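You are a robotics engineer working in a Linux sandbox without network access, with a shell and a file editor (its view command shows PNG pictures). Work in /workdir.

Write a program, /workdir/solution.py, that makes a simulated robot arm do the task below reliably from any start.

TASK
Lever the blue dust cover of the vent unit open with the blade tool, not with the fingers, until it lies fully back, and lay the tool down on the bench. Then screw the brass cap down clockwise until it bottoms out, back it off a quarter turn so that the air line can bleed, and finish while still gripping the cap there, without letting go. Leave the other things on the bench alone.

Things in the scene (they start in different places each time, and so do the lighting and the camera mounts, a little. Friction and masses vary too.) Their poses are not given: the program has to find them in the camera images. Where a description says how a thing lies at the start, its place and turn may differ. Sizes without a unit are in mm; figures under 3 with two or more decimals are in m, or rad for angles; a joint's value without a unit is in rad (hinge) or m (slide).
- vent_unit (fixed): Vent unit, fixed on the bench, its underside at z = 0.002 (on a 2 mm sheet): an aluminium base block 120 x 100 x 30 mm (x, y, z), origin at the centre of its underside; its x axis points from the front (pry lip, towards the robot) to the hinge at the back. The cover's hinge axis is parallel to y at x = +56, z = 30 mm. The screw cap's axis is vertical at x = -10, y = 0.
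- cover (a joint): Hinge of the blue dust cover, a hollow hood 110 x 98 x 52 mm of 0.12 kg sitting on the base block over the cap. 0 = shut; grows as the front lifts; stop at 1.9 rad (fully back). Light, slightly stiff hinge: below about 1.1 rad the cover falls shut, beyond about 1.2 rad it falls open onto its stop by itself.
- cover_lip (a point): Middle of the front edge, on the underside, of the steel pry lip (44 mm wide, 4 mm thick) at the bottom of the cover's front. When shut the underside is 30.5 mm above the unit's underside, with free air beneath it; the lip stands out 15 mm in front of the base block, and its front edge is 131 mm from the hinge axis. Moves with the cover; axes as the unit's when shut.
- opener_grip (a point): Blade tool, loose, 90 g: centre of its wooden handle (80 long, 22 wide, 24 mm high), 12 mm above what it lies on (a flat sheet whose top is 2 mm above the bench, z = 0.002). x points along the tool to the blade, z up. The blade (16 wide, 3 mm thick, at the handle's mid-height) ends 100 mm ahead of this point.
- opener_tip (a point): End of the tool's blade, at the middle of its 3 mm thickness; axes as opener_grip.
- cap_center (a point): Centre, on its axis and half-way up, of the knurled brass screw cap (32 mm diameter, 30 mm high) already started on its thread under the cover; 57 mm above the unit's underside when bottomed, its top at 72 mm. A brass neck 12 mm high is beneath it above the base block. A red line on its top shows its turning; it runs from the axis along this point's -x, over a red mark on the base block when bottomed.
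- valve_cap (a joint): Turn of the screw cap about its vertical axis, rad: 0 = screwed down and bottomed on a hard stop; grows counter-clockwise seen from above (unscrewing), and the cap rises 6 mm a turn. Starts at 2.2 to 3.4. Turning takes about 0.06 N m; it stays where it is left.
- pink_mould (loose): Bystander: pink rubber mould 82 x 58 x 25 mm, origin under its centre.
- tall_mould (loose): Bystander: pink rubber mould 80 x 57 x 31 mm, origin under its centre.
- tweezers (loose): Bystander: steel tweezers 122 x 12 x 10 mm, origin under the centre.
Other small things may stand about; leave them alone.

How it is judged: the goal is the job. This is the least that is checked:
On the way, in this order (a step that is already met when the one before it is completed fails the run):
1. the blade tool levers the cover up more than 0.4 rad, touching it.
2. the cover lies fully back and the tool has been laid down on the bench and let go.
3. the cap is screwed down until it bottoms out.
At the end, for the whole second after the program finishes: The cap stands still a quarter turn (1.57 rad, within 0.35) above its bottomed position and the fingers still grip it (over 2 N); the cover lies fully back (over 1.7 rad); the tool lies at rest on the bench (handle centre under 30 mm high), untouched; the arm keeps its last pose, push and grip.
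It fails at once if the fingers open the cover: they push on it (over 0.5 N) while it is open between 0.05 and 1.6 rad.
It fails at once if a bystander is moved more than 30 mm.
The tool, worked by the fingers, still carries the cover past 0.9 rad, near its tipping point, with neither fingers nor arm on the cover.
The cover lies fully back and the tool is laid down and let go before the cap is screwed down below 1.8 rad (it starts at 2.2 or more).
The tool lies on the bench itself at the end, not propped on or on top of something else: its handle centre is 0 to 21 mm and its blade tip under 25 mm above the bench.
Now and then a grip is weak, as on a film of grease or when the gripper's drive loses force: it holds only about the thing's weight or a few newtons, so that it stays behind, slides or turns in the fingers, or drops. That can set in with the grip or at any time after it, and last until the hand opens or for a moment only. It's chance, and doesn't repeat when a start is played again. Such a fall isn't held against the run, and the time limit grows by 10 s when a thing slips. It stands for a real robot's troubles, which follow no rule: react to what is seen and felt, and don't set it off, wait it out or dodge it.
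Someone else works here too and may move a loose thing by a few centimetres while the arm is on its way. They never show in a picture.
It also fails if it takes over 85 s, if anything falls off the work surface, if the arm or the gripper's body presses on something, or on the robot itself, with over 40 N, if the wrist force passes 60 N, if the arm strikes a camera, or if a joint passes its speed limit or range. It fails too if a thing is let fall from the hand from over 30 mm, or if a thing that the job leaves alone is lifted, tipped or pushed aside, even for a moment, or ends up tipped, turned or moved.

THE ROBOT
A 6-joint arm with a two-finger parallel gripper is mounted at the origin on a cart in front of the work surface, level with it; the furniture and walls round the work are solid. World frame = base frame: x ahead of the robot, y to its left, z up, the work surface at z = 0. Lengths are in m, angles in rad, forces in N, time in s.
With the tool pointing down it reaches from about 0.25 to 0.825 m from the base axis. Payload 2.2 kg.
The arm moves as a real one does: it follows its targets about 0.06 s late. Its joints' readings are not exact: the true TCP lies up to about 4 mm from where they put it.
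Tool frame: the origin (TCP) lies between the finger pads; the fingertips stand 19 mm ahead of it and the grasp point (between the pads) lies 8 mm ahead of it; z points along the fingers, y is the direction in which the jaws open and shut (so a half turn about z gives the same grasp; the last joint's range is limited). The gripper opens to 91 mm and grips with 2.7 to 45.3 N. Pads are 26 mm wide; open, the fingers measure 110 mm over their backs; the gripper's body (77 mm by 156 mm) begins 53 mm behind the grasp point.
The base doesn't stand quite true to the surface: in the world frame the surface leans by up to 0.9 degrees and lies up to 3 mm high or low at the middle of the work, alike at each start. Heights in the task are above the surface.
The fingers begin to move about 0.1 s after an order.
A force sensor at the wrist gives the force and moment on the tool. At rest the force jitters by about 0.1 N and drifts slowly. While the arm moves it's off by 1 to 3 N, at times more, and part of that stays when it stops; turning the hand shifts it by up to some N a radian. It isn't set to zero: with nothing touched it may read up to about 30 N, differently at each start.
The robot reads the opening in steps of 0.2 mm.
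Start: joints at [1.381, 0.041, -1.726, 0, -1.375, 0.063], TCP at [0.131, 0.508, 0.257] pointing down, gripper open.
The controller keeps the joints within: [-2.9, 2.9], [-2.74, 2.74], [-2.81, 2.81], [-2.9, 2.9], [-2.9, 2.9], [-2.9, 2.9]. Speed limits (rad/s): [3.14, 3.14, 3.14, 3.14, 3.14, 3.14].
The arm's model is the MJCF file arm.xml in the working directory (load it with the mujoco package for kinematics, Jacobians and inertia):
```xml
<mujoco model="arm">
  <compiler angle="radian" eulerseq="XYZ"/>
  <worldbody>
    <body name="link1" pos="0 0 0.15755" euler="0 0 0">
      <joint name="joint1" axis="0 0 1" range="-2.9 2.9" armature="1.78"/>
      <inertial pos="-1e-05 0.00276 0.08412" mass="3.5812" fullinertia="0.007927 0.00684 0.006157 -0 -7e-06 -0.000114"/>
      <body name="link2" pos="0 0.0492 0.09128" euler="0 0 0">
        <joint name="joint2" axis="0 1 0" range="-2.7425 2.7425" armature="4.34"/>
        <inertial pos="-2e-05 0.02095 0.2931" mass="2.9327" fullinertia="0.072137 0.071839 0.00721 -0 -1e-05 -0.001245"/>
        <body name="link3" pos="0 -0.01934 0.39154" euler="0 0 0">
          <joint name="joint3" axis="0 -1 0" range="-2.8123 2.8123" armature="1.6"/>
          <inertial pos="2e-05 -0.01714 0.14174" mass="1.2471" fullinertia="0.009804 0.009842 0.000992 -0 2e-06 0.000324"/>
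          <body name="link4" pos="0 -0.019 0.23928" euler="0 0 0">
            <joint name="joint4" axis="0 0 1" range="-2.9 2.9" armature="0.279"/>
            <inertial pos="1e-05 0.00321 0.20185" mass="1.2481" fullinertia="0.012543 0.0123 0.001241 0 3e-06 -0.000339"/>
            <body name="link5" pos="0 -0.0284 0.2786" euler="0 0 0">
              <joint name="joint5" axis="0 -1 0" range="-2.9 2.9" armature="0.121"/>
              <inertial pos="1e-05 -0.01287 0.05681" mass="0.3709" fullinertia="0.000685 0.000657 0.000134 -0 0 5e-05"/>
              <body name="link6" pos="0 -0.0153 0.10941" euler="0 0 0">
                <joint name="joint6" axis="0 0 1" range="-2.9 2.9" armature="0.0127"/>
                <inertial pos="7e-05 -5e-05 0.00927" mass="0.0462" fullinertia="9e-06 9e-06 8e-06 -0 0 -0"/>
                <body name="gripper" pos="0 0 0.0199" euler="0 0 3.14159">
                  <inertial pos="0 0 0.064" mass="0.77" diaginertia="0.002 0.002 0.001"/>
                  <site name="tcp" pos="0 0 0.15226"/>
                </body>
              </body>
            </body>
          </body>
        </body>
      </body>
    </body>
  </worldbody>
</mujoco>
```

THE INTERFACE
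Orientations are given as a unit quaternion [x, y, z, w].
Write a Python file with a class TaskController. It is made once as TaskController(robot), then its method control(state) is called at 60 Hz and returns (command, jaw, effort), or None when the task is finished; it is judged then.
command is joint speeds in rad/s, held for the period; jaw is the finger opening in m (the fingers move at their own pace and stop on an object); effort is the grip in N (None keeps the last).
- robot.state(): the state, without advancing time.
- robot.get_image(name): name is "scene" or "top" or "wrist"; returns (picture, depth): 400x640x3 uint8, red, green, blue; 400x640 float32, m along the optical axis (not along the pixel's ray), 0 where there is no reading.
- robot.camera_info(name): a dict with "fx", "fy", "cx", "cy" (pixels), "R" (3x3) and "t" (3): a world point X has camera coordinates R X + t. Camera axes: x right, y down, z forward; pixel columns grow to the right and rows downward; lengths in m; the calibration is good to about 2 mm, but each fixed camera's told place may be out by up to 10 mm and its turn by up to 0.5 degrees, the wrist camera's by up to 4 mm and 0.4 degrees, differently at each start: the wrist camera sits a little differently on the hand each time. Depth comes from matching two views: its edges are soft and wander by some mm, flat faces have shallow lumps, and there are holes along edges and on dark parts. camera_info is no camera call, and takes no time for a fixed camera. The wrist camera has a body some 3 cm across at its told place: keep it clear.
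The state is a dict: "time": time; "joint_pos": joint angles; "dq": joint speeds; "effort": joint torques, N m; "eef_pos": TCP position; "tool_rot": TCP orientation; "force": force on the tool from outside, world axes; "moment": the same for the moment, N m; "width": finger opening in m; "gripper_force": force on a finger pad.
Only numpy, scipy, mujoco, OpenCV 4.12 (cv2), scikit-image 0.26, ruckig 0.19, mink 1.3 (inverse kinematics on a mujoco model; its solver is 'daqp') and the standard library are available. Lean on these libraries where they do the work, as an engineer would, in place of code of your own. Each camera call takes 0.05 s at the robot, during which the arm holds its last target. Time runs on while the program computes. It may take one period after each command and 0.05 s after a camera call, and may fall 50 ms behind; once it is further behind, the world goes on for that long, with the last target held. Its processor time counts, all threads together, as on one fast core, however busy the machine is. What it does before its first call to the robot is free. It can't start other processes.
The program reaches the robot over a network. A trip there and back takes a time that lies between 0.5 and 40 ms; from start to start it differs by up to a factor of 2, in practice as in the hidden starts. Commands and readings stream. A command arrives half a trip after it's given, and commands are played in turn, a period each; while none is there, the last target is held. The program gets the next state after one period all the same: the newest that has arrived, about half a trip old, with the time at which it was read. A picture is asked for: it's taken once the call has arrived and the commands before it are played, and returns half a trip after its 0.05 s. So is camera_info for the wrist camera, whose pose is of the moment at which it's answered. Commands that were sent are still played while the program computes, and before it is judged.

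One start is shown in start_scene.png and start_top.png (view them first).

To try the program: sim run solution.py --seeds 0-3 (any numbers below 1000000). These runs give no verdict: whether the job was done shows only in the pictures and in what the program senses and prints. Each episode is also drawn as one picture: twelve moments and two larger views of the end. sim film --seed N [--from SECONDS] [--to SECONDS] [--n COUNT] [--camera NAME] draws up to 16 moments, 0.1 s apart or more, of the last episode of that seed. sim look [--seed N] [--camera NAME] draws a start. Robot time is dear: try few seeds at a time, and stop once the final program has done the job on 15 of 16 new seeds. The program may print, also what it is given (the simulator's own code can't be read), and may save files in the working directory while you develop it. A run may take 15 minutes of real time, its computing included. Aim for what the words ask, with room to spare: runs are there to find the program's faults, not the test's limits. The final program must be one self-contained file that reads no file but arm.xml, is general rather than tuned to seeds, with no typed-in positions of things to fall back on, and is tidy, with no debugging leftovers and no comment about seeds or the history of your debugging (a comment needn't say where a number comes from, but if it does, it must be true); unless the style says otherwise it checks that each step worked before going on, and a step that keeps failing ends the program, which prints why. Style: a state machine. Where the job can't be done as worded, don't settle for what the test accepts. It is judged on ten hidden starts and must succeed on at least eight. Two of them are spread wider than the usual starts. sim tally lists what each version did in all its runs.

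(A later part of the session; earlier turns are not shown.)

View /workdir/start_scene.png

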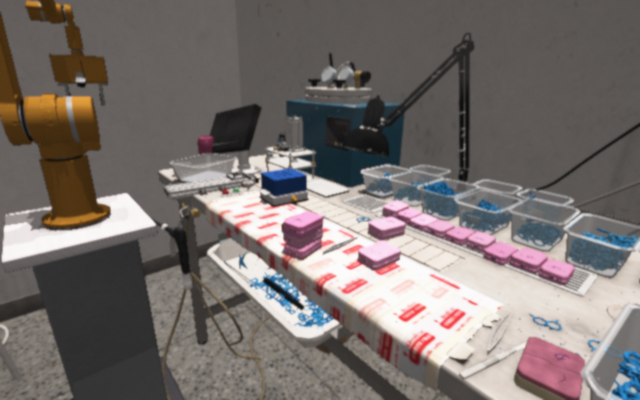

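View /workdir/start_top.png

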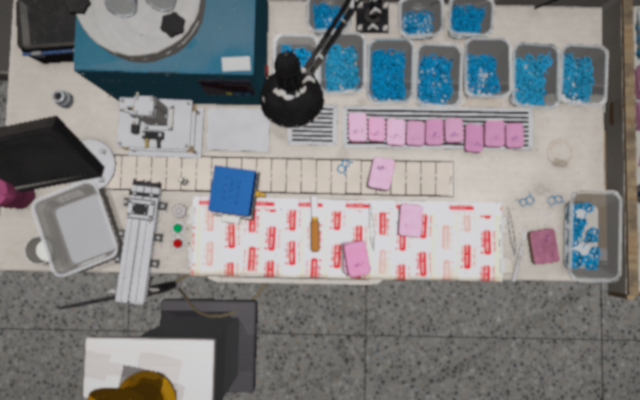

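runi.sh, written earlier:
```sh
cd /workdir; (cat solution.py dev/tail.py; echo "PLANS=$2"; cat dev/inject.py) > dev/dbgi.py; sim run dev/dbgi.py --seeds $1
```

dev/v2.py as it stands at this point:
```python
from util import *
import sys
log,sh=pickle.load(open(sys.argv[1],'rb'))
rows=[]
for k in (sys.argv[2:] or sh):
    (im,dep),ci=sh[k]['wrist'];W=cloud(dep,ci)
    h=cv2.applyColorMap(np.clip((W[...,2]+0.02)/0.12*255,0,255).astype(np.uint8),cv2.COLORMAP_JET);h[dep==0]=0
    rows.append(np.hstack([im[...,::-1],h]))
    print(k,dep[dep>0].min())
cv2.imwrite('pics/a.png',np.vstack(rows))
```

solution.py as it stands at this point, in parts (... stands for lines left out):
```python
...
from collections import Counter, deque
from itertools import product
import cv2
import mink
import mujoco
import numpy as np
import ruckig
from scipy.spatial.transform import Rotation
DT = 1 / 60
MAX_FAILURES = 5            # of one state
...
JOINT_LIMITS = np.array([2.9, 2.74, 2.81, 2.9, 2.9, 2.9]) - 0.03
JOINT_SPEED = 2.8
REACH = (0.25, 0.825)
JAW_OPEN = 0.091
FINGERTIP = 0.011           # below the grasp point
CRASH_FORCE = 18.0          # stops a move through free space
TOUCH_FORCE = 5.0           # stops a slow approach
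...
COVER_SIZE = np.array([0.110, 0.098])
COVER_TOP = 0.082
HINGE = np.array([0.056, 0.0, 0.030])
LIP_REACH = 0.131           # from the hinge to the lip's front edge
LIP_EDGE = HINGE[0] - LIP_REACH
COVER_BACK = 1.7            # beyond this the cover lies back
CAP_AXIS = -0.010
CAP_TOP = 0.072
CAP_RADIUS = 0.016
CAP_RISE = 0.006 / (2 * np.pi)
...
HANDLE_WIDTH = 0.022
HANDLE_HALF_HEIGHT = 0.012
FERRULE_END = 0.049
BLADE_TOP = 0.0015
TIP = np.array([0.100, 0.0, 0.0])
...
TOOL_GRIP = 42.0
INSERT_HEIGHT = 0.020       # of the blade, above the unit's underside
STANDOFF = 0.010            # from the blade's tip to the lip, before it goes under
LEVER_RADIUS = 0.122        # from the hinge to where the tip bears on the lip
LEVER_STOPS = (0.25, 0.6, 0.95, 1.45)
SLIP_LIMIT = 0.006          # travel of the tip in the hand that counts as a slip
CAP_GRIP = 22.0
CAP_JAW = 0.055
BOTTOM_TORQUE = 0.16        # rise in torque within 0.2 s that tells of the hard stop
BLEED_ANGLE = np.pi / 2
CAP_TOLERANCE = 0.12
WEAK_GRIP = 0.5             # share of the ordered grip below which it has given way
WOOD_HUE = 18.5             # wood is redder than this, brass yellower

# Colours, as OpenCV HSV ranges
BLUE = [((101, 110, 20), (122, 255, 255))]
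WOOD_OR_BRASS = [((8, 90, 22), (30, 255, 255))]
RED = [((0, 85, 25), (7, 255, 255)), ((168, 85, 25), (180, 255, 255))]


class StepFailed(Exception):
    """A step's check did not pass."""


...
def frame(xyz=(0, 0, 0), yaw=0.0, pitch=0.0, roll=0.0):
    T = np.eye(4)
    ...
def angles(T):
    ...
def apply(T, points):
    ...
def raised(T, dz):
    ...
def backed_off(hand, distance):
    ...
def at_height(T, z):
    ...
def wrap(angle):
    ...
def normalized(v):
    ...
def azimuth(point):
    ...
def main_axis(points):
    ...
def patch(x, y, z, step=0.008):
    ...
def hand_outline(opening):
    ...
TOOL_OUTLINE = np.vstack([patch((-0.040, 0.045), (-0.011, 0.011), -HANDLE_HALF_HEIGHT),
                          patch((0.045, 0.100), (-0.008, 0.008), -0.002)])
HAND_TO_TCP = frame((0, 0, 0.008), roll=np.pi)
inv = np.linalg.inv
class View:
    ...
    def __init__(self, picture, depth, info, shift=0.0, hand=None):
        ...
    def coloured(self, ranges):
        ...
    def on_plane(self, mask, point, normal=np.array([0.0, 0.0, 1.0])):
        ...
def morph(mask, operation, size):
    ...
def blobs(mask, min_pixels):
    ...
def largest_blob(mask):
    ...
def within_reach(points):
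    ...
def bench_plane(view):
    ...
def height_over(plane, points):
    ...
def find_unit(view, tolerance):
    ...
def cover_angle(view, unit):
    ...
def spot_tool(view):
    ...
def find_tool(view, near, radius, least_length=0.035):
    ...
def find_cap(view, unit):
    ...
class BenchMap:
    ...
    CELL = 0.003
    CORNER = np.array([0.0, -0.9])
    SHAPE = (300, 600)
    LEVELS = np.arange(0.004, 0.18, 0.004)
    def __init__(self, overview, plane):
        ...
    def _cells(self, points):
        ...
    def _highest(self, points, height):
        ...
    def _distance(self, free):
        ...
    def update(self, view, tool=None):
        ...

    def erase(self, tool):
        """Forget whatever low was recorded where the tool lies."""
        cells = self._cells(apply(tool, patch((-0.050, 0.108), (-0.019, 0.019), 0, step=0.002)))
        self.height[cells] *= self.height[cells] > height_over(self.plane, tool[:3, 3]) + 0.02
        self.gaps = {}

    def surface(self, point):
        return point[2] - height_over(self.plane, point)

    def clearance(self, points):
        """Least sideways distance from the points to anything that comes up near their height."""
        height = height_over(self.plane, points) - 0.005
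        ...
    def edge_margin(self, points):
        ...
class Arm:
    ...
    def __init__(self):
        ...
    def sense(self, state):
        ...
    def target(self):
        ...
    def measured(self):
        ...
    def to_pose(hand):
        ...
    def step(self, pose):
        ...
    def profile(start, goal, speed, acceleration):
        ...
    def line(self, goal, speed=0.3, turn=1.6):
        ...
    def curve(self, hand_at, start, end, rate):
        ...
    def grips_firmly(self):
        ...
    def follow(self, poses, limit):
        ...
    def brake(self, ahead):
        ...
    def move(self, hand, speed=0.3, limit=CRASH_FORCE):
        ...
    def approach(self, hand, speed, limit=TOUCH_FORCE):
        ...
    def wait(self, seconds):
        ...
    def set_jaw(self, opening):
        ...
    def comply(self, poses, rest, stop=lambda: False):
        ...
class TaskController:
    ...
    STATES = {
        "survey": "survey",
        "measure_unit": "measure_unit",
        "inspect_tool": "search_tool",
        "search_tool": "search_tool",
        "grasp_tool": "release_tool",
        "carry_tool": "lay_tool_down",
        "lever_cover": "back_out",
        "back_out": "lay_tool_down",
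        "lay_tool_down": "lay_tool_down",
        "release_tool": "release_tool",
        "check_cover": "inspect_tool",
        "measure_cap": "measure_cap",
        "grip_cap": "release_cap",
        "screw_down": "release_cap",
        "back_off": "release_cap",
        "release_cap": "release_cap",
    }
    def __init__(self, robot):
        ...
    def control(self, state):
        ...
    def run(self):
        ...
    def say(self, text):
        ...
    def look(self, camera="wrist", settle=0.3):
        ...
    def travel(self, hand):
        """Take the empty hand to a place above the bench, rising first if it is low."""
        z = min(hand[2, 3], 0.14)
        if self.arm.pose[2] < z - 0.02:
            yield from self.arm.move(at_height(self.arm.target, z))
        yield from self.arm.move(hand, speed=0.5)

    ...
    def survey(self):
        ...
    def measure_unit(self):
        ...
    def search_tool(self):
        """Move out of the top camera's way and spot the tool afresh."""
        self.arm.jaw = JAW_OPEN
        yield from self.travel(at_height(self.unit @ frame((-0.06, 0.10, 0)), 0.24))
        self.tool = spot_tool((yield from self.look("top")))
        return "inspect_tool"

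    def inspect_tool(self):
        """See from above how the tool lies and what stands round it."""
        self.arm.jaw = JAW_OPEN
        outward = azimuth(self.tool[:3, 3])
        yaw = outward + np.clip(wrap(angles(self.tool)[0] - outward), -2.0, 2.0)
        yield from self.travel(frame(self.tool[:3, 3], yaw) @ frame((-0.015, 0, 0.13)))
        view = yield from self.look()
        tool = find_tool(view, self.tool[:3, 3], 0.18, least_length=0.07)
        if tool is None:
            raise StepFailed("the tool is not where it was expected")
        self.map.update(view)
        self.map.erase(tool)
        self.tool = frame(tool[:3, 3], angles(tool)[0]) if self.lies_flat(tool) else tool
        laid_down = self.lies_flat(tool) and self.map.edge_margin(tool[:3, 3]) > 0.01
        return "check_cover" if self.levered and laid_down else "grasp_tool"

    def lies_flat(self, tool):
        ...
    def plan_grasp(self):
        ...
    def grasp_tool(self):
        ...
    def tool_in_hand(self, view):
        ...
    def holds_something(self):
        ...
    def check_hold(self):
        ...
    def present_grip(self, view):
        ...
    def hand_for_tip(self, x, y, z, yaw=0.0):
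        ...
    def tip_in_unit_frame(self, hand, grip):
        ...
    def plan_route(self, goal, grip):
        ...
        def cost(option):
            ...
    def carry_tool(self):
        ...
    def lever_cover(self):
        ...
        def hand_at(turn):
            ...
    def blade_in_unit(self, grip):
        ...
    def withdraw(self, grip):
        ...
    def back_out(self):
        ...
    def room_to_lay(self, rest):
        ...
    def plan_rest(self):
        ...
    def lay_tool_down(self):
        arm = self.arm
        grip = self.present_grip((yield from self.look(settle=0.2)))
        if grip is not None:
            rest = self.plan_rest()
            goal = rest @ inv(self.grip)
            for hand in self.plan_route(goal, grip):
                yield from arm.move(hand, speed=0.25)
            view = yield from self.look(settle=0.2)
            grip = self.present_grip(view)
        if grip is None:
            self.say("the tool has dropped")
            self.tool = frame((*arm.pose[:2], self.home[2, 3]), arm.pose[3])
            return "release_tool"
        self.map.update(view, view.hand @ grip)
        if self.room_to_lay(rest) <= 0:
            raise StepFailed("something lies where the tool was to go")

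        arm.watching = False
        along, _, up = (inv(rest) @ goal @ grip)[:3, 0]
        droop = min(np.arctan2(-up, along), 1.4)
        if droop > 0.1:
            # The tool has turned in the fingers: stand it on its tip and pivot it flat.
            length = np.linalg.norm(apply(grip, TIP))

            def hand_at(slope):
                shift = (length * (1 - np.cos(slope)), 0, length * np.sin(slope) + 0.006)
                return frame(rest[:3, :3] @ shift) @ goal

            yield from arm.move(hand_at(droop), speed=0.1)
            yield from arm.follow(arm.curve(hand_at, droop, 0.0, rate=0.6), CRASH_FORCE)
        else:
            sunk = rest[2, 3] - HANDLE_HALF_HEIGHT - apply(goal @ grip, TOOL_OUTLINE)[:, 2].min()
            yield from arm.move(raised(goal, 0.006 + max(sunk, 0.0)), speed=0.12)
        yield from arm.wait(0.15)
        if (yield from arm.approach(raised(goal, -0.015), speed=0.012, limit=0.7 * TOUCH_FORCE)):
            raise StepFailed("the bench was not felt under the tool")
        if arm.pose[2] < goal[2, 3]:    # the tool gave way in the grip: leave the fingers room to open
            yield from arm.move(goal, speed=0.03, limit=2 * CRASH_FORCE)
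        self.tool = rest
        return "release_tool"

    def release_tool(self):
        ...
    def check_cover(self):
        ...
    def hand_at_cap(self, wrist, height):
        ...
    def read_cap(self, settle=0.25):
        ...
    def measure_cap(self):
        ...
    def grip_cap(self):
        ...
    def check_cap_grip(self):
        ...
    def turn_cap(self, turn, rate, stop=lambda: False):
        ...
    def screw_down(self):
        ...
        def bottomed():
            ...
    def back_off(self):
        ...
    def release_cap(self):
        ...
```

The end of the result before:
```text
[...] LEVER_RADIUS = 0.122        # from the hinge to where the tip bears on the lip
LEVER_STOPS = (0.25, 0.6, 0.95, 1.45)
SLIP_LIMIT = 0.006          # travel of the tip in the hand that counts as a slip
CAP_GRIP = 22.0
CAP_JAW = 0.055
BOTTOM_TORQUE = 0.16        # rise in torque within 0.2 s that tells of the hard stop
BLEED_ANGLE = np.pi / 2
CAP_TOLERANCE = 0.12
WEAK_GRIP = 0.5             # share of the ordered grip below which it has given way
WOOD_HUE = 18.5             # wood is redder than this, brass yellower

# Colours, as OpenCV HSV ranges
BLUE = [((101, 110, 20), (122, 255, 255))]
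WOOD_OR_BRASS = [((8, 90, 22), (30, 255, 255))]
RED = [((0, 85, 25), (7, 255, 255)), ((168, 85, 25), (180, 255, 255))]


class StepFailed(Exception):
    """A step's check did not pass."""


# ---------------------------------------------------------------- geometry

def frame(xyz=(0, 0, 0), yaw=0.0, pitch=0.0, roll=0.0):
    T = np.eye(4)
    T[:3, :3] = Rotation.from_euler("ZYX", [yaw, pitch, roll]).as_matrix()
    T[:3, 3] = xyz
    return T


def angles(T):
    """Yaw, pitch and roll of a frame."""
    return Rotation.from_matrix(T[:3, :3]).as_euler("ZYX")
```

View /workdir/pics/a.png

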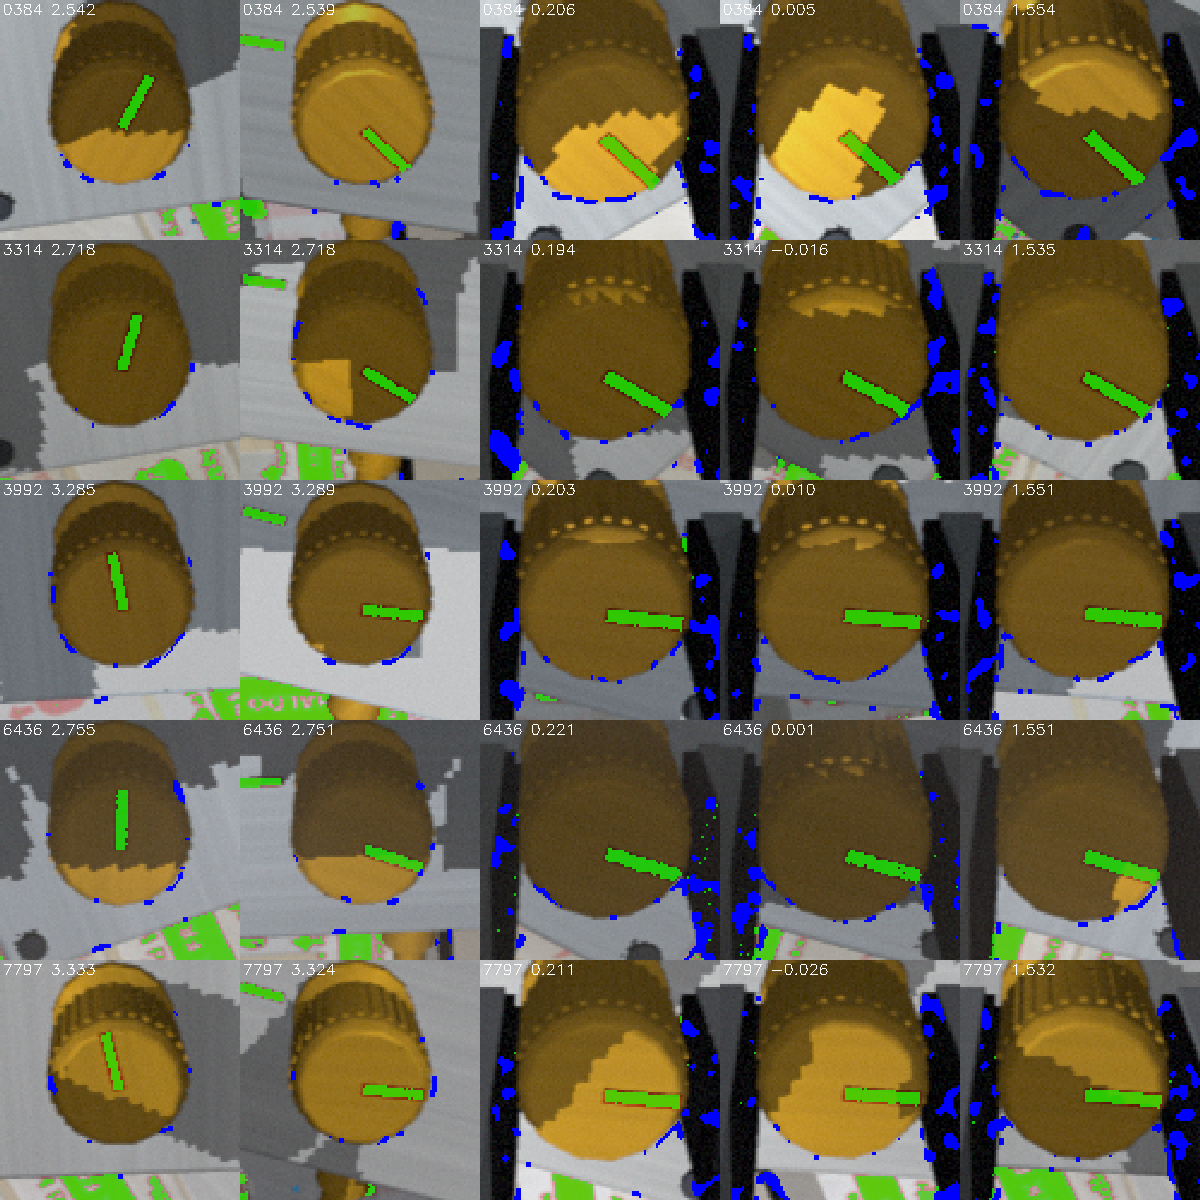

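```bash
cd /workdir; cat > dev/ed3.py <<'E'
s=open('solution.py').read()
def rep(a,b,n=1):
    global s
    assert s.count(a)==n,(s.count(a),a); s=s.replace(a,b)
rep("RED = [((0, 85, 25), (7, 255, 255)), ((168, 85, 25), (180, 255, 255))]","RED = [((0, 85, 35), (7, 255, 255)), ((168, 85, 35), (180, 255, 255))]")
rep("WOOD_HUE = 18.5             # wood is redder than this, brass yellower\n","")
rep("RED = [","WOOD_HUE = 18.5             # wood is redder than this, brass yellower\nRED = [")
rep("        self.arm.jaw = JAW_OPEN\n","",2)
rep('''        yield from self.arm.move(hand, speed=0.5)''','''        self.arm.jaw = JAW_OPEN
        yield from self.arm.move(hand, speed=0.5)''')
rep('''    def surface(self, point):''','''    def add_open_cover(self, unit):
        """Keep free the space behind the hinge that the cover leans back into."""
        points = patch((HINGE[0], HINGE[0] + 0.095), COVER_SIZE[1] * np.array([-0.5, 0.5]), 0, step=0.002)
        height = HINGE[2] + np.minimum(3 * (points[:, 0] - HINGE[0]), LIP_REACH)
        np.maximum.at(self.height, self._cells(apply(unit, points)), height)
        self.gaps = {}

    def surface(self, point):''')
rep('''        if grip is not None:
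            rest = self.plan_rest()''','''        if self.levered:
            self.map.add_open_cover(self.unit)
        if grip is not None:
            rest = self.plan_rest()''')
open('solution.py','w').write(s)
E
python dev/ed3.py; bash dev/runi.sh 10-14 "{'3314':('lever_cover',5.4,'drop',False),'7797':('carry_tool',1.6,'weak',True),'3992':('screw_down',1.5,'skid',True),'2435':('back_off',0.7,'skid',True),'6436':('lay_tool_down',0.9,'drop',False)}" | grep -v "in hand\|route"
```

```text
seed 10: ran (35.35 s, 0.07 s of it while the program computed)
  peaks (forces smoothed over 0.04 s; joint_speed as a share of its limit): {'wrist_N': 21.58, 'joint_speed': 0.52}
  printed:
      0.0 s  survey
      0.1 s  measure_unit
      2.6 s  inspect_tool
      3.9 s  grasp_tool
       unit [ 0.516 -0.206 -0.005] -0.21 tool [ 0.4292 -0.3855  0.0061] [-0.09  0.    0.  ] grasp [0.01  0.    0.004] [0. 0. 0.] 0.048 room 0.016
      7.4 s  carry_tool
     11.0 s  lever_cover
       cover 0.3
       cover 0.65
       cover 0.99
       >>> inject ('lever_cover', 5.4, 'drop', False) 16.4583
     16.7 s  lever_cover failed: the grip has given way
     16.7 s  back_out
     17.7 s  lay_tool_down
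     18.0 s  the tool has dropped
     18.0 s  release_tool
     19.2 s  inspect_tool
     20.1 s  check_cover
       cover 1.91
     21.2 s  measure_cap
       cap [-9.3 -1.  74.8] 2.719 F 
       cap [-11.1  -4.3  74.8] 2.712 F 
     24.5 s  grip_cap
     26.8 s  screw_down
       cap [-7.6 -1.6 72.5] 0.195 F [-0.1  3.   4.3]
       cap [-6.9 -2.1 72.3] 0.003 F [-0.2  3.3  5.1]
     31.3 s  back_off
       cap [-10.3  -1.2  73.8] 1.535 F [ 6.9 -2.3 -9.9]
     34.0 s  the cap stands 1.54 rad above its stop
     34.0 s  done
    id 3314
seed 11: ran (58.05 s, 0.39 s of it while the program computed)
  peaks (forces smoothed over 0.04 s; joint_speed as a share of its limit): {'wrist_N': 20.06, 'joint_speed': 0.55}
  printed:
      0.0 s  survey
      0.1 s  measure_unit
      2.6 s  inspect_tool
      3.9 s  grasp_tool
       unit [ 0.483 -0.235 -0.003] -0.41 tool [ 0.4038 -0.3521  0.0086] [-0.12  0.    0.  ] grasp [0.01  0.    0.007] [0.  0.  0.2] 0.048 room 0.011
      7.5 s  carry_tool
       >>> inject ('carry_tool', 1.6, 'weak', True) 9.0917
     11.3 s  lever_cover
     13.3 s  lever_cover failed: the tool has slipped by 37 mm at its tip
     13.3 s  back_out
     14.0 s  lay_tool_down
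     19.5 s  release_tool
     20.6 s  inspect_tool
     22.3 s  grasp_tool
       unit [ 0.483 -0.235 -0.003] -0.41 tool [ 0.3891 -0.3525  0.0082] [-0.41  0.    0.  ] grasp [0.01  0.    0.004] [0. 0. 0.] 0.048 room 0.016
     25.7 s  carry_tool
     29.3 s  lever_cover
       cover 0.3
       cover 0.65
       cover 0.99
       cover 1.97
     35.6 s  lay_tool_down
     39.3 s  release_tool
     40.3 s  inspect_tool
     42.0 s  check_cover
       cover 1.91
     43.2 s  measure_cap
       cap [-8.7 -0.6 74.9] 3.333 F 
       cap [-5.9  0.5 75. ] 3.334 F 
     46.5 s  grip_cap
     48.8 s  screw_down
       cap [-9.1  1.5 71.9] 0.201 F [1.9 4.9 1.2]
       cap [-9.3  2.1 71.7] -0.01 F [4.5 4.5 3.4]
     53.9 s  back_off
       cap [-8.2  0.2 73.1] 1.53 F [ 5.1 -2.6 -2.8]
     56.7 s  the cap stands 1.53 rad above its stop
     56.7 s  done
    id 7797
seed 12: ran (46.38 s, 0.15 s of it while the program computed)
  peaks (forces smoothed over 0.04 s; joint_speed as a share of its limit): {'wrist_N': 20.44, 'joint_speed': 0.53}
  printed:
      0.0 s  survey
      0.1 s  measure_unit
      2.5 s  inspect_tool
      3.9 s  grasp_tool
       unit [ 0.492 -0.183 -0.   ] -0.3 tool [ 0.4133 -0.3765  0.0111] [-0.21  0.    0.  ] grasp [0.01  0.    0.004] [0. 0. 0.] 0.048 room 0.025
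      7.4 s  carry_tool
     11.2 s  lever_cover
       cover 0.31
       cover 0.65
       cover 0.99
       cover 1.97
     17.5 s  lay_tool_down
     21.0 s  release_tool
     22.1 s  inspect_tool
     23.7 s  check_cover
       cover 1.9
     25.1 s  measure_cap
       cap [-9.9 -1.1 75.4] 3.283 F 
       cap [-13.6   1.9  75.2] 3.286 F 
     28.4 s  grip_cap
     30.7 s  screw_down
       >>> inject ('screw_down', 1.5, 'skid', True) 32.1917
       cap [-11.5  -4.7  72.9] 0.953 F [-3.8 -0.8  9. ]
     34.4 s  screw_down failed: the cap has not kept up with the fingers
     34.4 s  release_cap
       cap [-11.7  -4.   73. ] 0.953 F [1.1 0.5 0.1]
     35.9 s  grip_cap
     39.6 s  screw_down
       cap [-9.4 -0.1 72.3] 0.212 F [ 0.2 -0.9 -5.2]
       cap [-9.2 -0.7 72.1] -0.004 F [-4.7  0.6  3.1]
     42.3 s  back_off
       cap [-12.7   3.   73.5] 1.534 F [-5.4 -1.3 -4. ]
     45.0 s  the cap stands 1.53 rad above its stop
     45.0 s  done
    id 3992
seed 13: ran (45.2 s, 0.15 s of it while the program computed)
  peaks (forces smoothed over 0.04 s; joint_speed as a share of its limit): {'wrist_N': 16.12, 'joint_speed': 0.53}; upsets: ['opener was moved 32 mm at 1.8 s']
  printed:
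      0.0 s  survey
      0.1 s  measure_unit
      2.7 s  inspect_tool
      3.9 s  grasp_tool
       unit [ 0.524 -0.256 -0.   ] -0.24 tool [ 0.4262 -0.3862  0.0109] [-0.27  0.    0.  ] grasp [0.01  0.    0.004] [0. 0. 0.] 0.048 room 0.021
      7.3 s  carry_tool
     10.8 s  lever_cover
       cover 0.31
       cover 0.65
       cover 0.99
       cover 2.01
     17.1 s  lay_tool_down
     20.6 s  release_tool
     21.7 s  inspect_tool
     23.3 s  check_cover
       cover 1.91
     24.6 s  measure_cap
       cap [-10.6  -0.3  74.6] 3.293 F 
       cap [-9.5  4.7 74.9] 3.283 F 
     27.9 s  grip_cap
     30.1 s  screw_down
       cap [-13.4  -0.2  71.9] 0.212 F [-3.7  1.9  5.3]
       cap [-14.    0.3  71.7] 0.004 F [-4.2  2.2  0.9]
     35.2 s  back_off
       >>> inject ('back_off', 0.7, 'skid', True) 35.9583
       cap [-9.3  0.6 72.6] 0.949 F [-4.1  6.2  7.6]
     38.0 s  back_off failed: the cap has not kept up with the fingers
     38.0 s  release_cap
       cap [-9.9  0.1 72.7] 0.938 F [0.9 0.8 0. ]
     39.4 s  grip_cap
     42.3 s  back_off
       cap [-10.1   0.   73.2] 1.558 F [1.8 6.2 2.4]
     43.8 s  the cap stands 1.56 rad above its stop
     43.8 s  done
    id 2435
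seed 14: ran (37.16 s, 0.18 s of it while the program computed)
  peaks (forces smoothed over 0.04 s; joint_speed as a share of its limit): {'wrist_N': 20.72, 'joint_speed': 0.53}
  printed:
      0.0 s  survey
      0.1 s  measure_unit
      2.6 s  inspect_tool
      4.0 s  grasp_tool
       unit [ 0.501 -0.195 -0.002] -0.01 tool [ 0.413  -0.3628  0.0088] [0.09 0.   0.  ] grasp [0.01  0.    0.004] [0. 0. 0.] 0.048 room 0.035
      7.4 s  carry_tool
     10.5 s  lever_cover
       cover 0.31
       cover 0.65
       cover 0.99
       cover 1.98
     16.9 s  lay_tool_down
       >>> inject ('lay_tool_down', 0.9, 'drop', False) 17.8167
     18.1 s  lay_tool_down failed: the grip has given way
     18.1 s  lay_tool_down
     19.6 s  the tool has dropped
     19.6 s  release_tool
     20.9 s  inspect_tool
     21.7 s  check_cover
       cover 1.91
     23.0 s  measure_cap
       cap [-10.   -0.4  74.8] 2.763 F 
       cap [-8.6  0.4 74.9] 2.769 F 
     26.3 s  grip_cap
     28.6 s  screw_down
       cap [-10.3  -0.5  72.5] 0.194 F [-1.2  0.9  3.1]
       cap [-10.4  -0.3  72.3] -0.004 F [-0.4  0.9  4.1]
     33.1 s  back_off
       cap [-9.2 -0.2 73.8] 1.559 F [ 5.8 -3.6 -3.9]
     35.8 s  the cap stands 1.56 rad above its stop
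     35.8 s  done
    id 6436
seed 10 drawn, picture: /workdir/pics/film_26_10.png
seed 11 drawn, picture: /workdir/pics/film_26_11.png
seed 12 drawn, picture: /workdir/pics/film_26_12.png
seed 13 drawn, picture: /workdir/pics/film_26_13.png
seed 14 drawn, picture: /workdir/pics/film_26_14.png
5 run
```

```bash
cd /workdir; python - <<'E'
import cv2,numpy as np
cv2.imwrite('pics/a.png',np.vstack([cv2.imread(f'pics/film_26_{s}.png')[675:] for s in (10,14,11)]))
E
sed -n 90,520p solution.py; awk 'length>115' solution.py | wc -l
```

View /workdir/pics/a.png

```text

def apply(T, points):
    return np.asarray(points) @ T[:3, :3].T + T[:3, 3]


def raised(T, dz):
    return frame((0, 0, dz)) @ T


def backed_off(hand, distance):
    """A hand frame drawn back along its fingers."""
    return hand @ frame((0, 0, distance))


def at_height(T, z):
    return raised(T, z - T[2, 3])


def wrap(angle):
    return (angle + np.pi) % (2 * np.pi) - np.pi


def normalized(v):
    return v / np.linalg.norm(v)


def azimuth(point):
    return np.arctan2(point[1], point[0])


def main_axis(points):
    return np.linalg.eigh(np.cov(points.T))[1][:, -1]


def patch(x, y, z, step=0.008):
    """Points that cover a level rectangle."""
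    xs, ys = (np.linspace(a, b, int(abs(b - a) / step) + 2) for a, b in (x, y))
    return np.array(list(product(xs, ys, [z])))


def hand_outline(opening):
    """Undersides of the body, the camera and the fingers, in the hand frame."""
    inner, outer = opening / 2, opening / 2 + 0.010
    return np.vstack([
        patch((-0.0385, 0.0385), (-0.078, 0.078), 0.053, step=0.013),
        patch((0.060, 0.100), (-0.015, 0.030), 0.120, step=0.02),
        patch((-0.013, 0.013), (inner, outer), -FINGERTIP),
        patch((-0.013, 0.013), (-outer, -inner), -FINGERTIP)])


TOOL_OUTLINE = np.vstack([patch((-0.040, 0.045), (-0.011, 0.011), -HANDLE_HALF_HEIGHT),
                          patch((0.045, 0.100), (-0.008, 0.008), -0.002)])
HAND_TO_TCP = frame((0, 0, 0.008), roll=np.pi)
inv = np.linalg.inv


# ---------------------------------------------------------------- seeing

class View:
    """A colour and depth picture, with a ray and a world point for each pixel."""

    def __init__(self, picture, depth, info, shift=0.0, hand=None):
        self.hsv = cv2.cvtColor(picture, cv2.COLOR_RGB2HSV)
        depth = cv2.medianBlur(depth, 3)
        self.valid = depth > 0
        rows, cols = np.indices(depth.shape, dtype=np.float32)
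        rays = np.dstack([(cols - info["cx"]) / info["fx"], (rows - info["cy"]) / info["fy"],
                          np.ones_like(depth)])
        self.rays = rays @ info["R"]
        self.origin = -info["R"].T @ info["t"] + shift
        self.points = self.origin + self.rays * depth[..., None]
        self.hand = hand

    def coloured(self, ranges):
        return np.any([cv2.inRange(self.hsv, low, high) for low, high in ranges], axis=0)

    def on_plane(self, mask, point, normal=np.array([0.0, 0.0, 1.0])):
        """Where the rays of the masked pixels meet a plane."""
        rays = self.rays[mask]
        return self.origin + rays * ((point - self.origin) @ normal / (rays @ normal))[:, None]


def morph(mask, operation, size):
    kernel = cv2.getStructuringElement(cv2.MORPH_ELLIPSE, (size, size))
    return cv2.morphologyEx(mask.astype(np.uint8), operation, kernel) > 0


def blobs(mask, min_pixels):
    """Connected parts of a mask, the largest first."""
    _, labels, stats, _ = cv2.connectedComponentsWithStats(mask.astype(np.uint8))
    areas = stats[1:, cv2.CC_STAT_AREA]
    return (labels == i + 1 for i in np.argsort(-areas) if areas[i] >= min_pixels)


def largest_blob(mask):
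    return next(blobs(mask, 1), mask)


def within_reach(points):
    radius = np.hypot(points[..., 0], points[..., 1])
    return (radius > REACH[0]) & (radius < REACH[1]) & (points[..., 0] > 0)


def bench_plane(view):
    """Coefficients (a, b, c) of the bench's surface z = a x + b y + c."""
    points = view.points[::4, ::4][view.valid[::4, ::4]]
    points = points[within_reach(points) & (abs(points[:, 2]) < 0.04)]
    if len(points) < 200:
        raise StepFailed("the bench is not in view")
    counts, edges = np.histogram(points[:, 2], np.arange(-0.04, 0.041, 0.004))
    plane = np.array([0.0, 0.0, edges[counts.argmax()] + 0.002])
    basis = np.column_stack([points[:, :2], np.ones(len(points))])
    for band in (0.008, 0.005, 0.003, 0.002):
        near = abs(points[:, 2] - basis @ plane) < band
        plane = np.linalg.lstsq(basis[near], points[near, 2], rcond=None)[0]
    return plane


def height_over(plane, points):
    return points[..., 2] - points[..., :2] @ plane[:2] - plane[2]


def find_unit(view, tolerance):
    """The unit's frame, from the outline of its shut cover."""
    for blob in blobs(morph(view.coloured(BLUE), cv2.MORPH_OPEN, 3), 600):
        points = view.points[morph(blob, cv2.MORPH_ERODE, 7) & view.valid]
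        if len(points) < 200:
            continue
        top = np.median(points, axis=0)
        if not within_reach(top) or abs(top[2] - COVER_TOP) > 0.03:
            continue
        outline = view.on_plane(blob, top)[:, :2].astype(np.float32)
        centre, size, turn = cv2.minAreaRect(outline)
        quarters = np.round(np.radians(turn) / (np.pi / 2))
        yaw = np.radians(turn) - quarters * np.pi / 2
        size = np.array(size[::-1] if quarters % 2 else size)
        if size[1] > size[0] + 0.006:       # the long side runs from the lip to the hinge
            yaw, size = yaw - np.copysign(np.pi / 2, wrap(yaw - azimuth(top))), size[::-1]
        if np.all(abs(size - COVER_SIZE) < tolerance):
            return frame((*centre, top[2] - COVER_TOP), yaw)
    raise StepFailed("the shut cover is not in view")


def cover_angle(view, unit):
    """How far the cover is open: the least angle about the hinge at which blue is seen, or None."""
    mask = morph(view.coloured(BLUE), cv2.MORPH_ERODE, 3) & view.valid
    x, y, z = (apply(inv(unit), view.points[mask]) - HINGE).T
    radius = np.hypot(x, z)
    on_cover = (abs(y) < 0.06) & (radius > 0.03) & (radius < 0.135) & (z > -0.01)
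    if on_cover.sum() < 100:
        return None
    turn = np.arctan2(z, -x)[on_cover]
    return np.percentile(np.where(turn < -1, turn + 2 * np.pi, turn), 3)


def spot_tool(view):
    """Rough frame of the handle in a distant view; the blade may be at either end."""
    height = height_over(bench_plane(view), view.points)
    mask = view.coloured(WOOD_OR_BRASS) & view.valid & within_reach(view.points)
    found = []
    for blob in blobs(mask & (height > -0.01) & (height < 0.12), 60):
        centre = np.median(view.points[blob], axis=0)
        outline = view.on_plane(blob, centre)[:, :2].astype(np.float32)
        width, length = sorted(cv2.minAreaRect(outline)[1])
        misfit = abs(length - 0.085) + 2 * abs(width - HANDLE_WIDTH)
        axis = main_axis(outline)
        axis *= np.copysign(1, axis @ centre[:2])
        found.append((misfit, frame(centre, azimuth(axis))))
    misfit, handle = min(found, key=lambda item: item[0], default=(np.inf, None))
    if misfit > 0.06:
        raise StepFailed("the tool is not to be seen on the bench")
    return handle


def find_tool(view, near, radius, least_length=0.035):
    """The tool's frame from a wrist view, or None if there is none about the point given."""
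    mask = view.coloured(WOOD_OR_BRASS)
    points = view.points[mask]
    mask[mask] = (view.valid[mask] & (np.linalg.norm(points - near, axis=1) < radius)
                  & (apply(inv(view.hand), points)[:, 2] < 0.05))
    mask = morph(morph(mask, cv2.MORPH_CLOSE, 3), cv2.MORPH_OPEN, 5)
    hue = view.hsv[..., 0]
    for blob in blobs(mask, 500):
        surface = view.points[morph(blob, cv2.MORPH_ERODE, 7) & view.valid]
        if len(surface) < 150 or np.median(hue[blob]) > WOOD_HUE:
            continue
        axis = main_axis(surface)
        centre = surface.mean(axis=0)
        for refined in (False, True, True):
            # The outline gives the line of the axis, depth along the ridge its slope.
            side = normalized(np.cross(view.origin - centre, axis))
            facing = np.cross(axis, side)
            if not refined:
                centre = centre - 0.010 * facing
            outline = view.on_plane(blob, centre, facing)
            centre, axis = outline.mean(axis=0), main_axis(outline)
            along = (outline - centre) @ axis
            rear, front = np.percentile(along, [0.3, 99.7])
            if hue[blob][along > front - 0.008].mean() < hue[blob][along < rear + 0.008].mean():
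                axis, rear, front = -axis, -front, -rear        # the ferrule is yellower
            s, t, h = ((surface - centre) @ np.column_stack([axis, side, facing])).T
            ridge = (abs(t) < 0.004) & (s > rear + 0.008) & (s < front - 0.018)
            if ridge.sum() < 30:
                break
            slope, offset = np.polyfit(s[ridge], h[ridge], 1)
            centre = centre + (offset - HANDLE_HALF_HEIGHT) * facing
            axis = normalized(axis + slope * facing)
        else:
            if least_length < front - rear < 0.105 and np.std((outline - centre) @ side) < 0.008:
                return frame(centre + (front - FERRULE_END) * axis, azimuth(axis),
                             -np.arcsin(axis[2]))
    return None


def find_cap(view, unit):
    """Centre of the cap's top, and the cap's turn above its stop from the red line."""
    expected = apply(unit, (CAP_AXIS, 0, CAP_TOP + 0.002))
    red = view.coloured(RED)
    offset = view.points - expected
    near = view.valid & (np.hypot(offset[..., 0], offset[..., 1]) < 0.03) & (abs(offset[..., 2]) < 0.008)
    brass = near & (view.coloured(WOOD_OR_BRASS) | red)
    if brass.sum() < 400:
        raise StepFailed("the cap is not in view")
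    level = np.median(offset[brass][:, 2])
    top = morph(brass & (offset[..., 2] > level - 0.003), cv2.MORPH_CLOSE, 5)
    top = largest_blob(morph(top, cv2.MORPH_OPEN, 9))
    line = largest_blob(red & top)
    if line.sum() < 20:
        raise StepFailed("the cap's red line cannot be made out")
    plane = expected + (0, 0, level)
    centre, radius = cv2.minEnclosingCircle(view.on_plane(top, plane)[:, :2].astype(np.float32) * 1000)
    if abs(radius / 1000 - CAP_RADIUS) > 0.004:
        raise StepFailed("what is seen is not the cap's size")
    centre = np.array(centre) / 1000
    line = view.on_plane(line, plane)[:, :2] - centre
    direction = main_axis(line)
    direction *= np.copysign(1, direction @ line.mean(axis=0))
    turn = azimuth(direction) - angles(unit)[0] - np.pi
    return np.array([*centre, plane[2]]), (turn + 1.0) % (2 * np.pi) - 1.0


class BenchMap:
    """Heights of what stands on the bench, for keeping the hand and the tool clear of it."""

    CELL = 0.003
    CORNER = np.array([0.0, -0.9])
    SHAPE = (300, 600)
    LEVELS = np.arange(0.004, 0.18, 0.004)

    def __init__(self, overview, plane):
        self.plane = plane
        points = overview.points[overview.valid]
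        height = height_over(bench_plane(overview), points)
        self.height = np.maximum(self._highest(points, np.where(height > 0.015, height, 0)), 0)
        bench = morph(self._highest(points, height) > -0.02, cv2.MORPH_CLOSE, 7)
        self.to_edge = self._distance(bench) - self._distance(~bench)
        self.gaps = {}

    def _cells(self, points):
        cells = np.floor((points[..., :2] - self.CORNER) / self.CELL).astype(int)
        cells = np.clip(cells, 0, np.array(self.SHAPE) - 1)
        return cells[..., 0], cells[..., 1]

    def _highest(self, points, height):
        grid = np.full(self.SHAPE, -np.inf)
        np.maximum.at(grid, self._cells(points), height)
        return grid

    def _distance(self, free):
        return cv2.distanceTransform(free.astype(np.uint8), cv2.DIST_L2, 5) * self.CELL

    def update(self, view, tool=None):
        """Take in a wrist view, leaving out the hand and the tool."""
        x, y, z = np.moveaxis(apply(inv(view.hand), view.points), -1, 0)
        hand = ~view.valid | (z > 0.045) | ((abs(x) < 0.02) & (abs(y) < 0.06) & (z > -0.015))
        own = morph(morph(hand, cv2.MORPH_OPEN, 7), cv2.MORPH_DILATE, 21) | ~view.valid
        if tool is not None:
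            x, y, z = np.moveaxis(apply(inv(tool), view.points), -1, 0)
            on_tool = (x > -0.046) & (x < 0.106) & (abs(y) < 0.015) & (abs(z) < 0.017)
            own |= morph(on_tool, cv2.MORPH_DILATE, 25)
        points = view.points[~own]
        seen = self._highest(points, height_over(bench_plane(view), points))
        self.height = np.where(np.isfinite(seen), np.maximum(seen, 0), self.height)
        self.gaps = {}

    def erase(self, tool):
        """Forget whatever low was recorded where the tool lies."""
        cells = self._cells(apply(tool, patch((-0.050, 0.108), (-0.019, 0.019), 0, step=0.002)))
        self.height[cells] *= self.height[cells] > height_over(self.plane, tool[:3, 3]) + 0.02
        self.gaps = {}

    def add_open_cover(self, unit):
        """Keep free the space behind the hinge that the cover leans back into."""
        points = patch((HINGE[0], HINGE[0] + 0.095), COVER_SIZE[1] * np.array([-0.5, 0.5]), 0, step=0.002)
        height = HINGE[2] + np.minimum(3 * (points[:, 0] - HINGE[0]), LIP_REACH)
        np.maximum.at(self.height, self._cells(apply(unit, points)), height)
        self.gaps = {}

    def surface(self, point):
        return point[2] - height_over(self.plane, point)

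    def clearance(self, points):
        """Least sideways distance from the points to anything that comes up near their height."""
        height = height_over(self.plane, points) - 0.005
        levels = np.clip(np.searchsorted(self.LEVELS, height) - 1, 0, len(self.LEVELS) - 1)
        rows, cols = self._cells(points)
        least = np.inf
        for level in np.unique(levels):
            if level not in self.gaps:
                self.gaps[level] = self._distance(self.height < self.LEVELS[level])
            least = min(least, self.gaps[level][rows[levels == level], cols[levels == level]].min())
        return least

    def edge_margin(self, points):
        return self.to_edge[self._cells(points)].min()


# ---------------------------------------------------------------- moving

class Arm:
    """Straight-line hand motions as generators of joint-speed commands."""

    def __init__(self):
        self.model = mink.Configuration(mujoco.MjModel.from_xml_path("arm.xml"))
        self.task = mink.FrameTask("tcp", "site", position_cost=1.0, orientation_cost=0.3)
        self.state = None
        self.joints = None      # target joint angles
        self.pose = None        # target x, y, z, yaw, pitch, roll of the hand
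        self.wrench = None      # smoothed force and moment
        self.jaw = JAW_OPEN
        self.effort = TOOL_GRIP
        self.watching = False   # whether a motion is to stop when the grip gives way

    def sense(self, state):
        self.state = state
        wrench = np.concatenate([state["force"], state["moment"]])
        if self.joints is None:
            self.joints = np.array(state["joint_pos"])
            self.pose = self.to_pose(self.measured)
            self.wrench = wrench
        self.wrench = self.wrench + 0.5 * (wrench - self.wrench)

    @property
    def target(self):
        return frame(self.pose[:3], *self.pose[3:])

    @property
    def measured(self):
        tcp = frame(self.state["eef_pos"])
        tcp[:3, :3] = Rotation.from_quat(self.state["tool_rot"]).as_matrix()
        return tcp @ inv(HAND_TO_TCP)

    @staticmethod
    def to_pose(hand):
        """Pose vector of a hand frame, with the yaw that keeps the last joint in range."""
        yaw, pitch, roll = angles(hand)
        outward = azimuth(hand[:3, 3])
        return np.array([*hand[:3, 3], outward + wrap(yaw - outward), pitch, roll])

    def step(self, pose):
        """The command that brings the target to a nearby pose in one period."""
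        self.model.update(self.joints)
        self.task.set_target(mink.SE3.from_matrix(frame(pose[:3], *pose[3:]) @ HAND_TO_TCP))
        for _ in range(2):
            change = mink.solve_ik(self.model, [self.task], 1.0, "daqp", 1e-8, limits=[])
            self.model.integrate_inplace(change, 1.0)
        if np.any(abs(self.model.q) > JOINT_LIMITS):
            raise StepFailed("a joint would leave its range")
        speeds = (self.model.q - self.joints) / DT
        speeds /= max(1.0, abs(speeds).max() / JOINT_SPEED)
        self.joints = self.joints + speeds * DT
        self.pose = pose
        return speeds

    @staticmethod
    def profile(start, goal, speed, acceleration):
        """Jerk-limited samples of the straight line between two vectors."""
        request = ruckig.InputParameter(len(start))
        request.current_position, request.target_position = list(start), list(goal)
        request.max_velocity, request.max_acceleration = list(speed), list(acceleration)
        request.max_jerk = [8 * a for a in acceleration]
        request.synchronization = ruckig.Synchronization.Phase
        path = ruckig.Trajectory(len(start))
        ruckig.Ruckig(len(start)).calculate(request, path)
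        return [np.array(path.at_time(min(t, path.duration))[0])
                for t in np.arange(DT, path.duration + DT, DT)]

    def line(self, goal, speed=0.3, turn=1.6):
        return self.profile(self.pose, goal, [speed] * 3 + [turn] * 3, [1.0] * 3 + [5.0] * 3)

    def curve(self, hand_at, start, end, rate):
        """Poses along hand_at(s) as s goes from start to end."""
        return [self.to_pose(hand_at(s[0])) for s in self.profile([start], [end], [rate], [4 * rate])]

    def grips_firmly(self):
        return self.state["gripper_force"] > WEAK_GRIP * self.effort

    def follow(self, poses, limit):
        """Follow the poses. On meeting the force limit, give way and return False."""
        rest = self.wrench[:3].copy()
        for i, pose in enumerate(poses):
            if np.linalg.norm(self.wrench[:3] - rest) > limit:
                # Retrace the last moments, by which the target has run ahead of the arm.
                for earlier in poses[:i][:-12:-1]:
                    yield self.step(earlier)
                yield from self.wait(0.15)
                return False
            if self.watching and not self.grips_firmly():
                yield from self.brake(poses[i:])
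                raise StepFailed("the grip has given way")
            yield self.step(pose)
            rest += 0.004 * (self.wrench[:3] - rest)    # the sensor's offset wanders
        return True

    def brake(self, ahead):
        """Come to rest along the poses that were to follow."""
        path = np.array([self.pose, *ahead[:6]])
        for progress in np.cumsum(np.linspace(0.9, 0.1, 9)):
            yield self.step(np.array([np.interp(progress, range(len(path)), column) for column in path.T]))

    def move(self, hand, speed=0.3, limit=CRASH_FORCE):
        """Move through free space."""
        if not (yield from self.follow(self.line(self.to_pose(hand), speed), limit)):
            raise StepFailed("the hand met something on its way")

    def approach(self, hand, speed, limit=TOUCH_FORCE):
        """Move slowly; False if something was touched first."""
        return (yield from self.follow(self.line(self.to_pose(hand), speed), limit))

    def wait(self, seconds):
        for _ in range(round(seconds / DT)):
0
```

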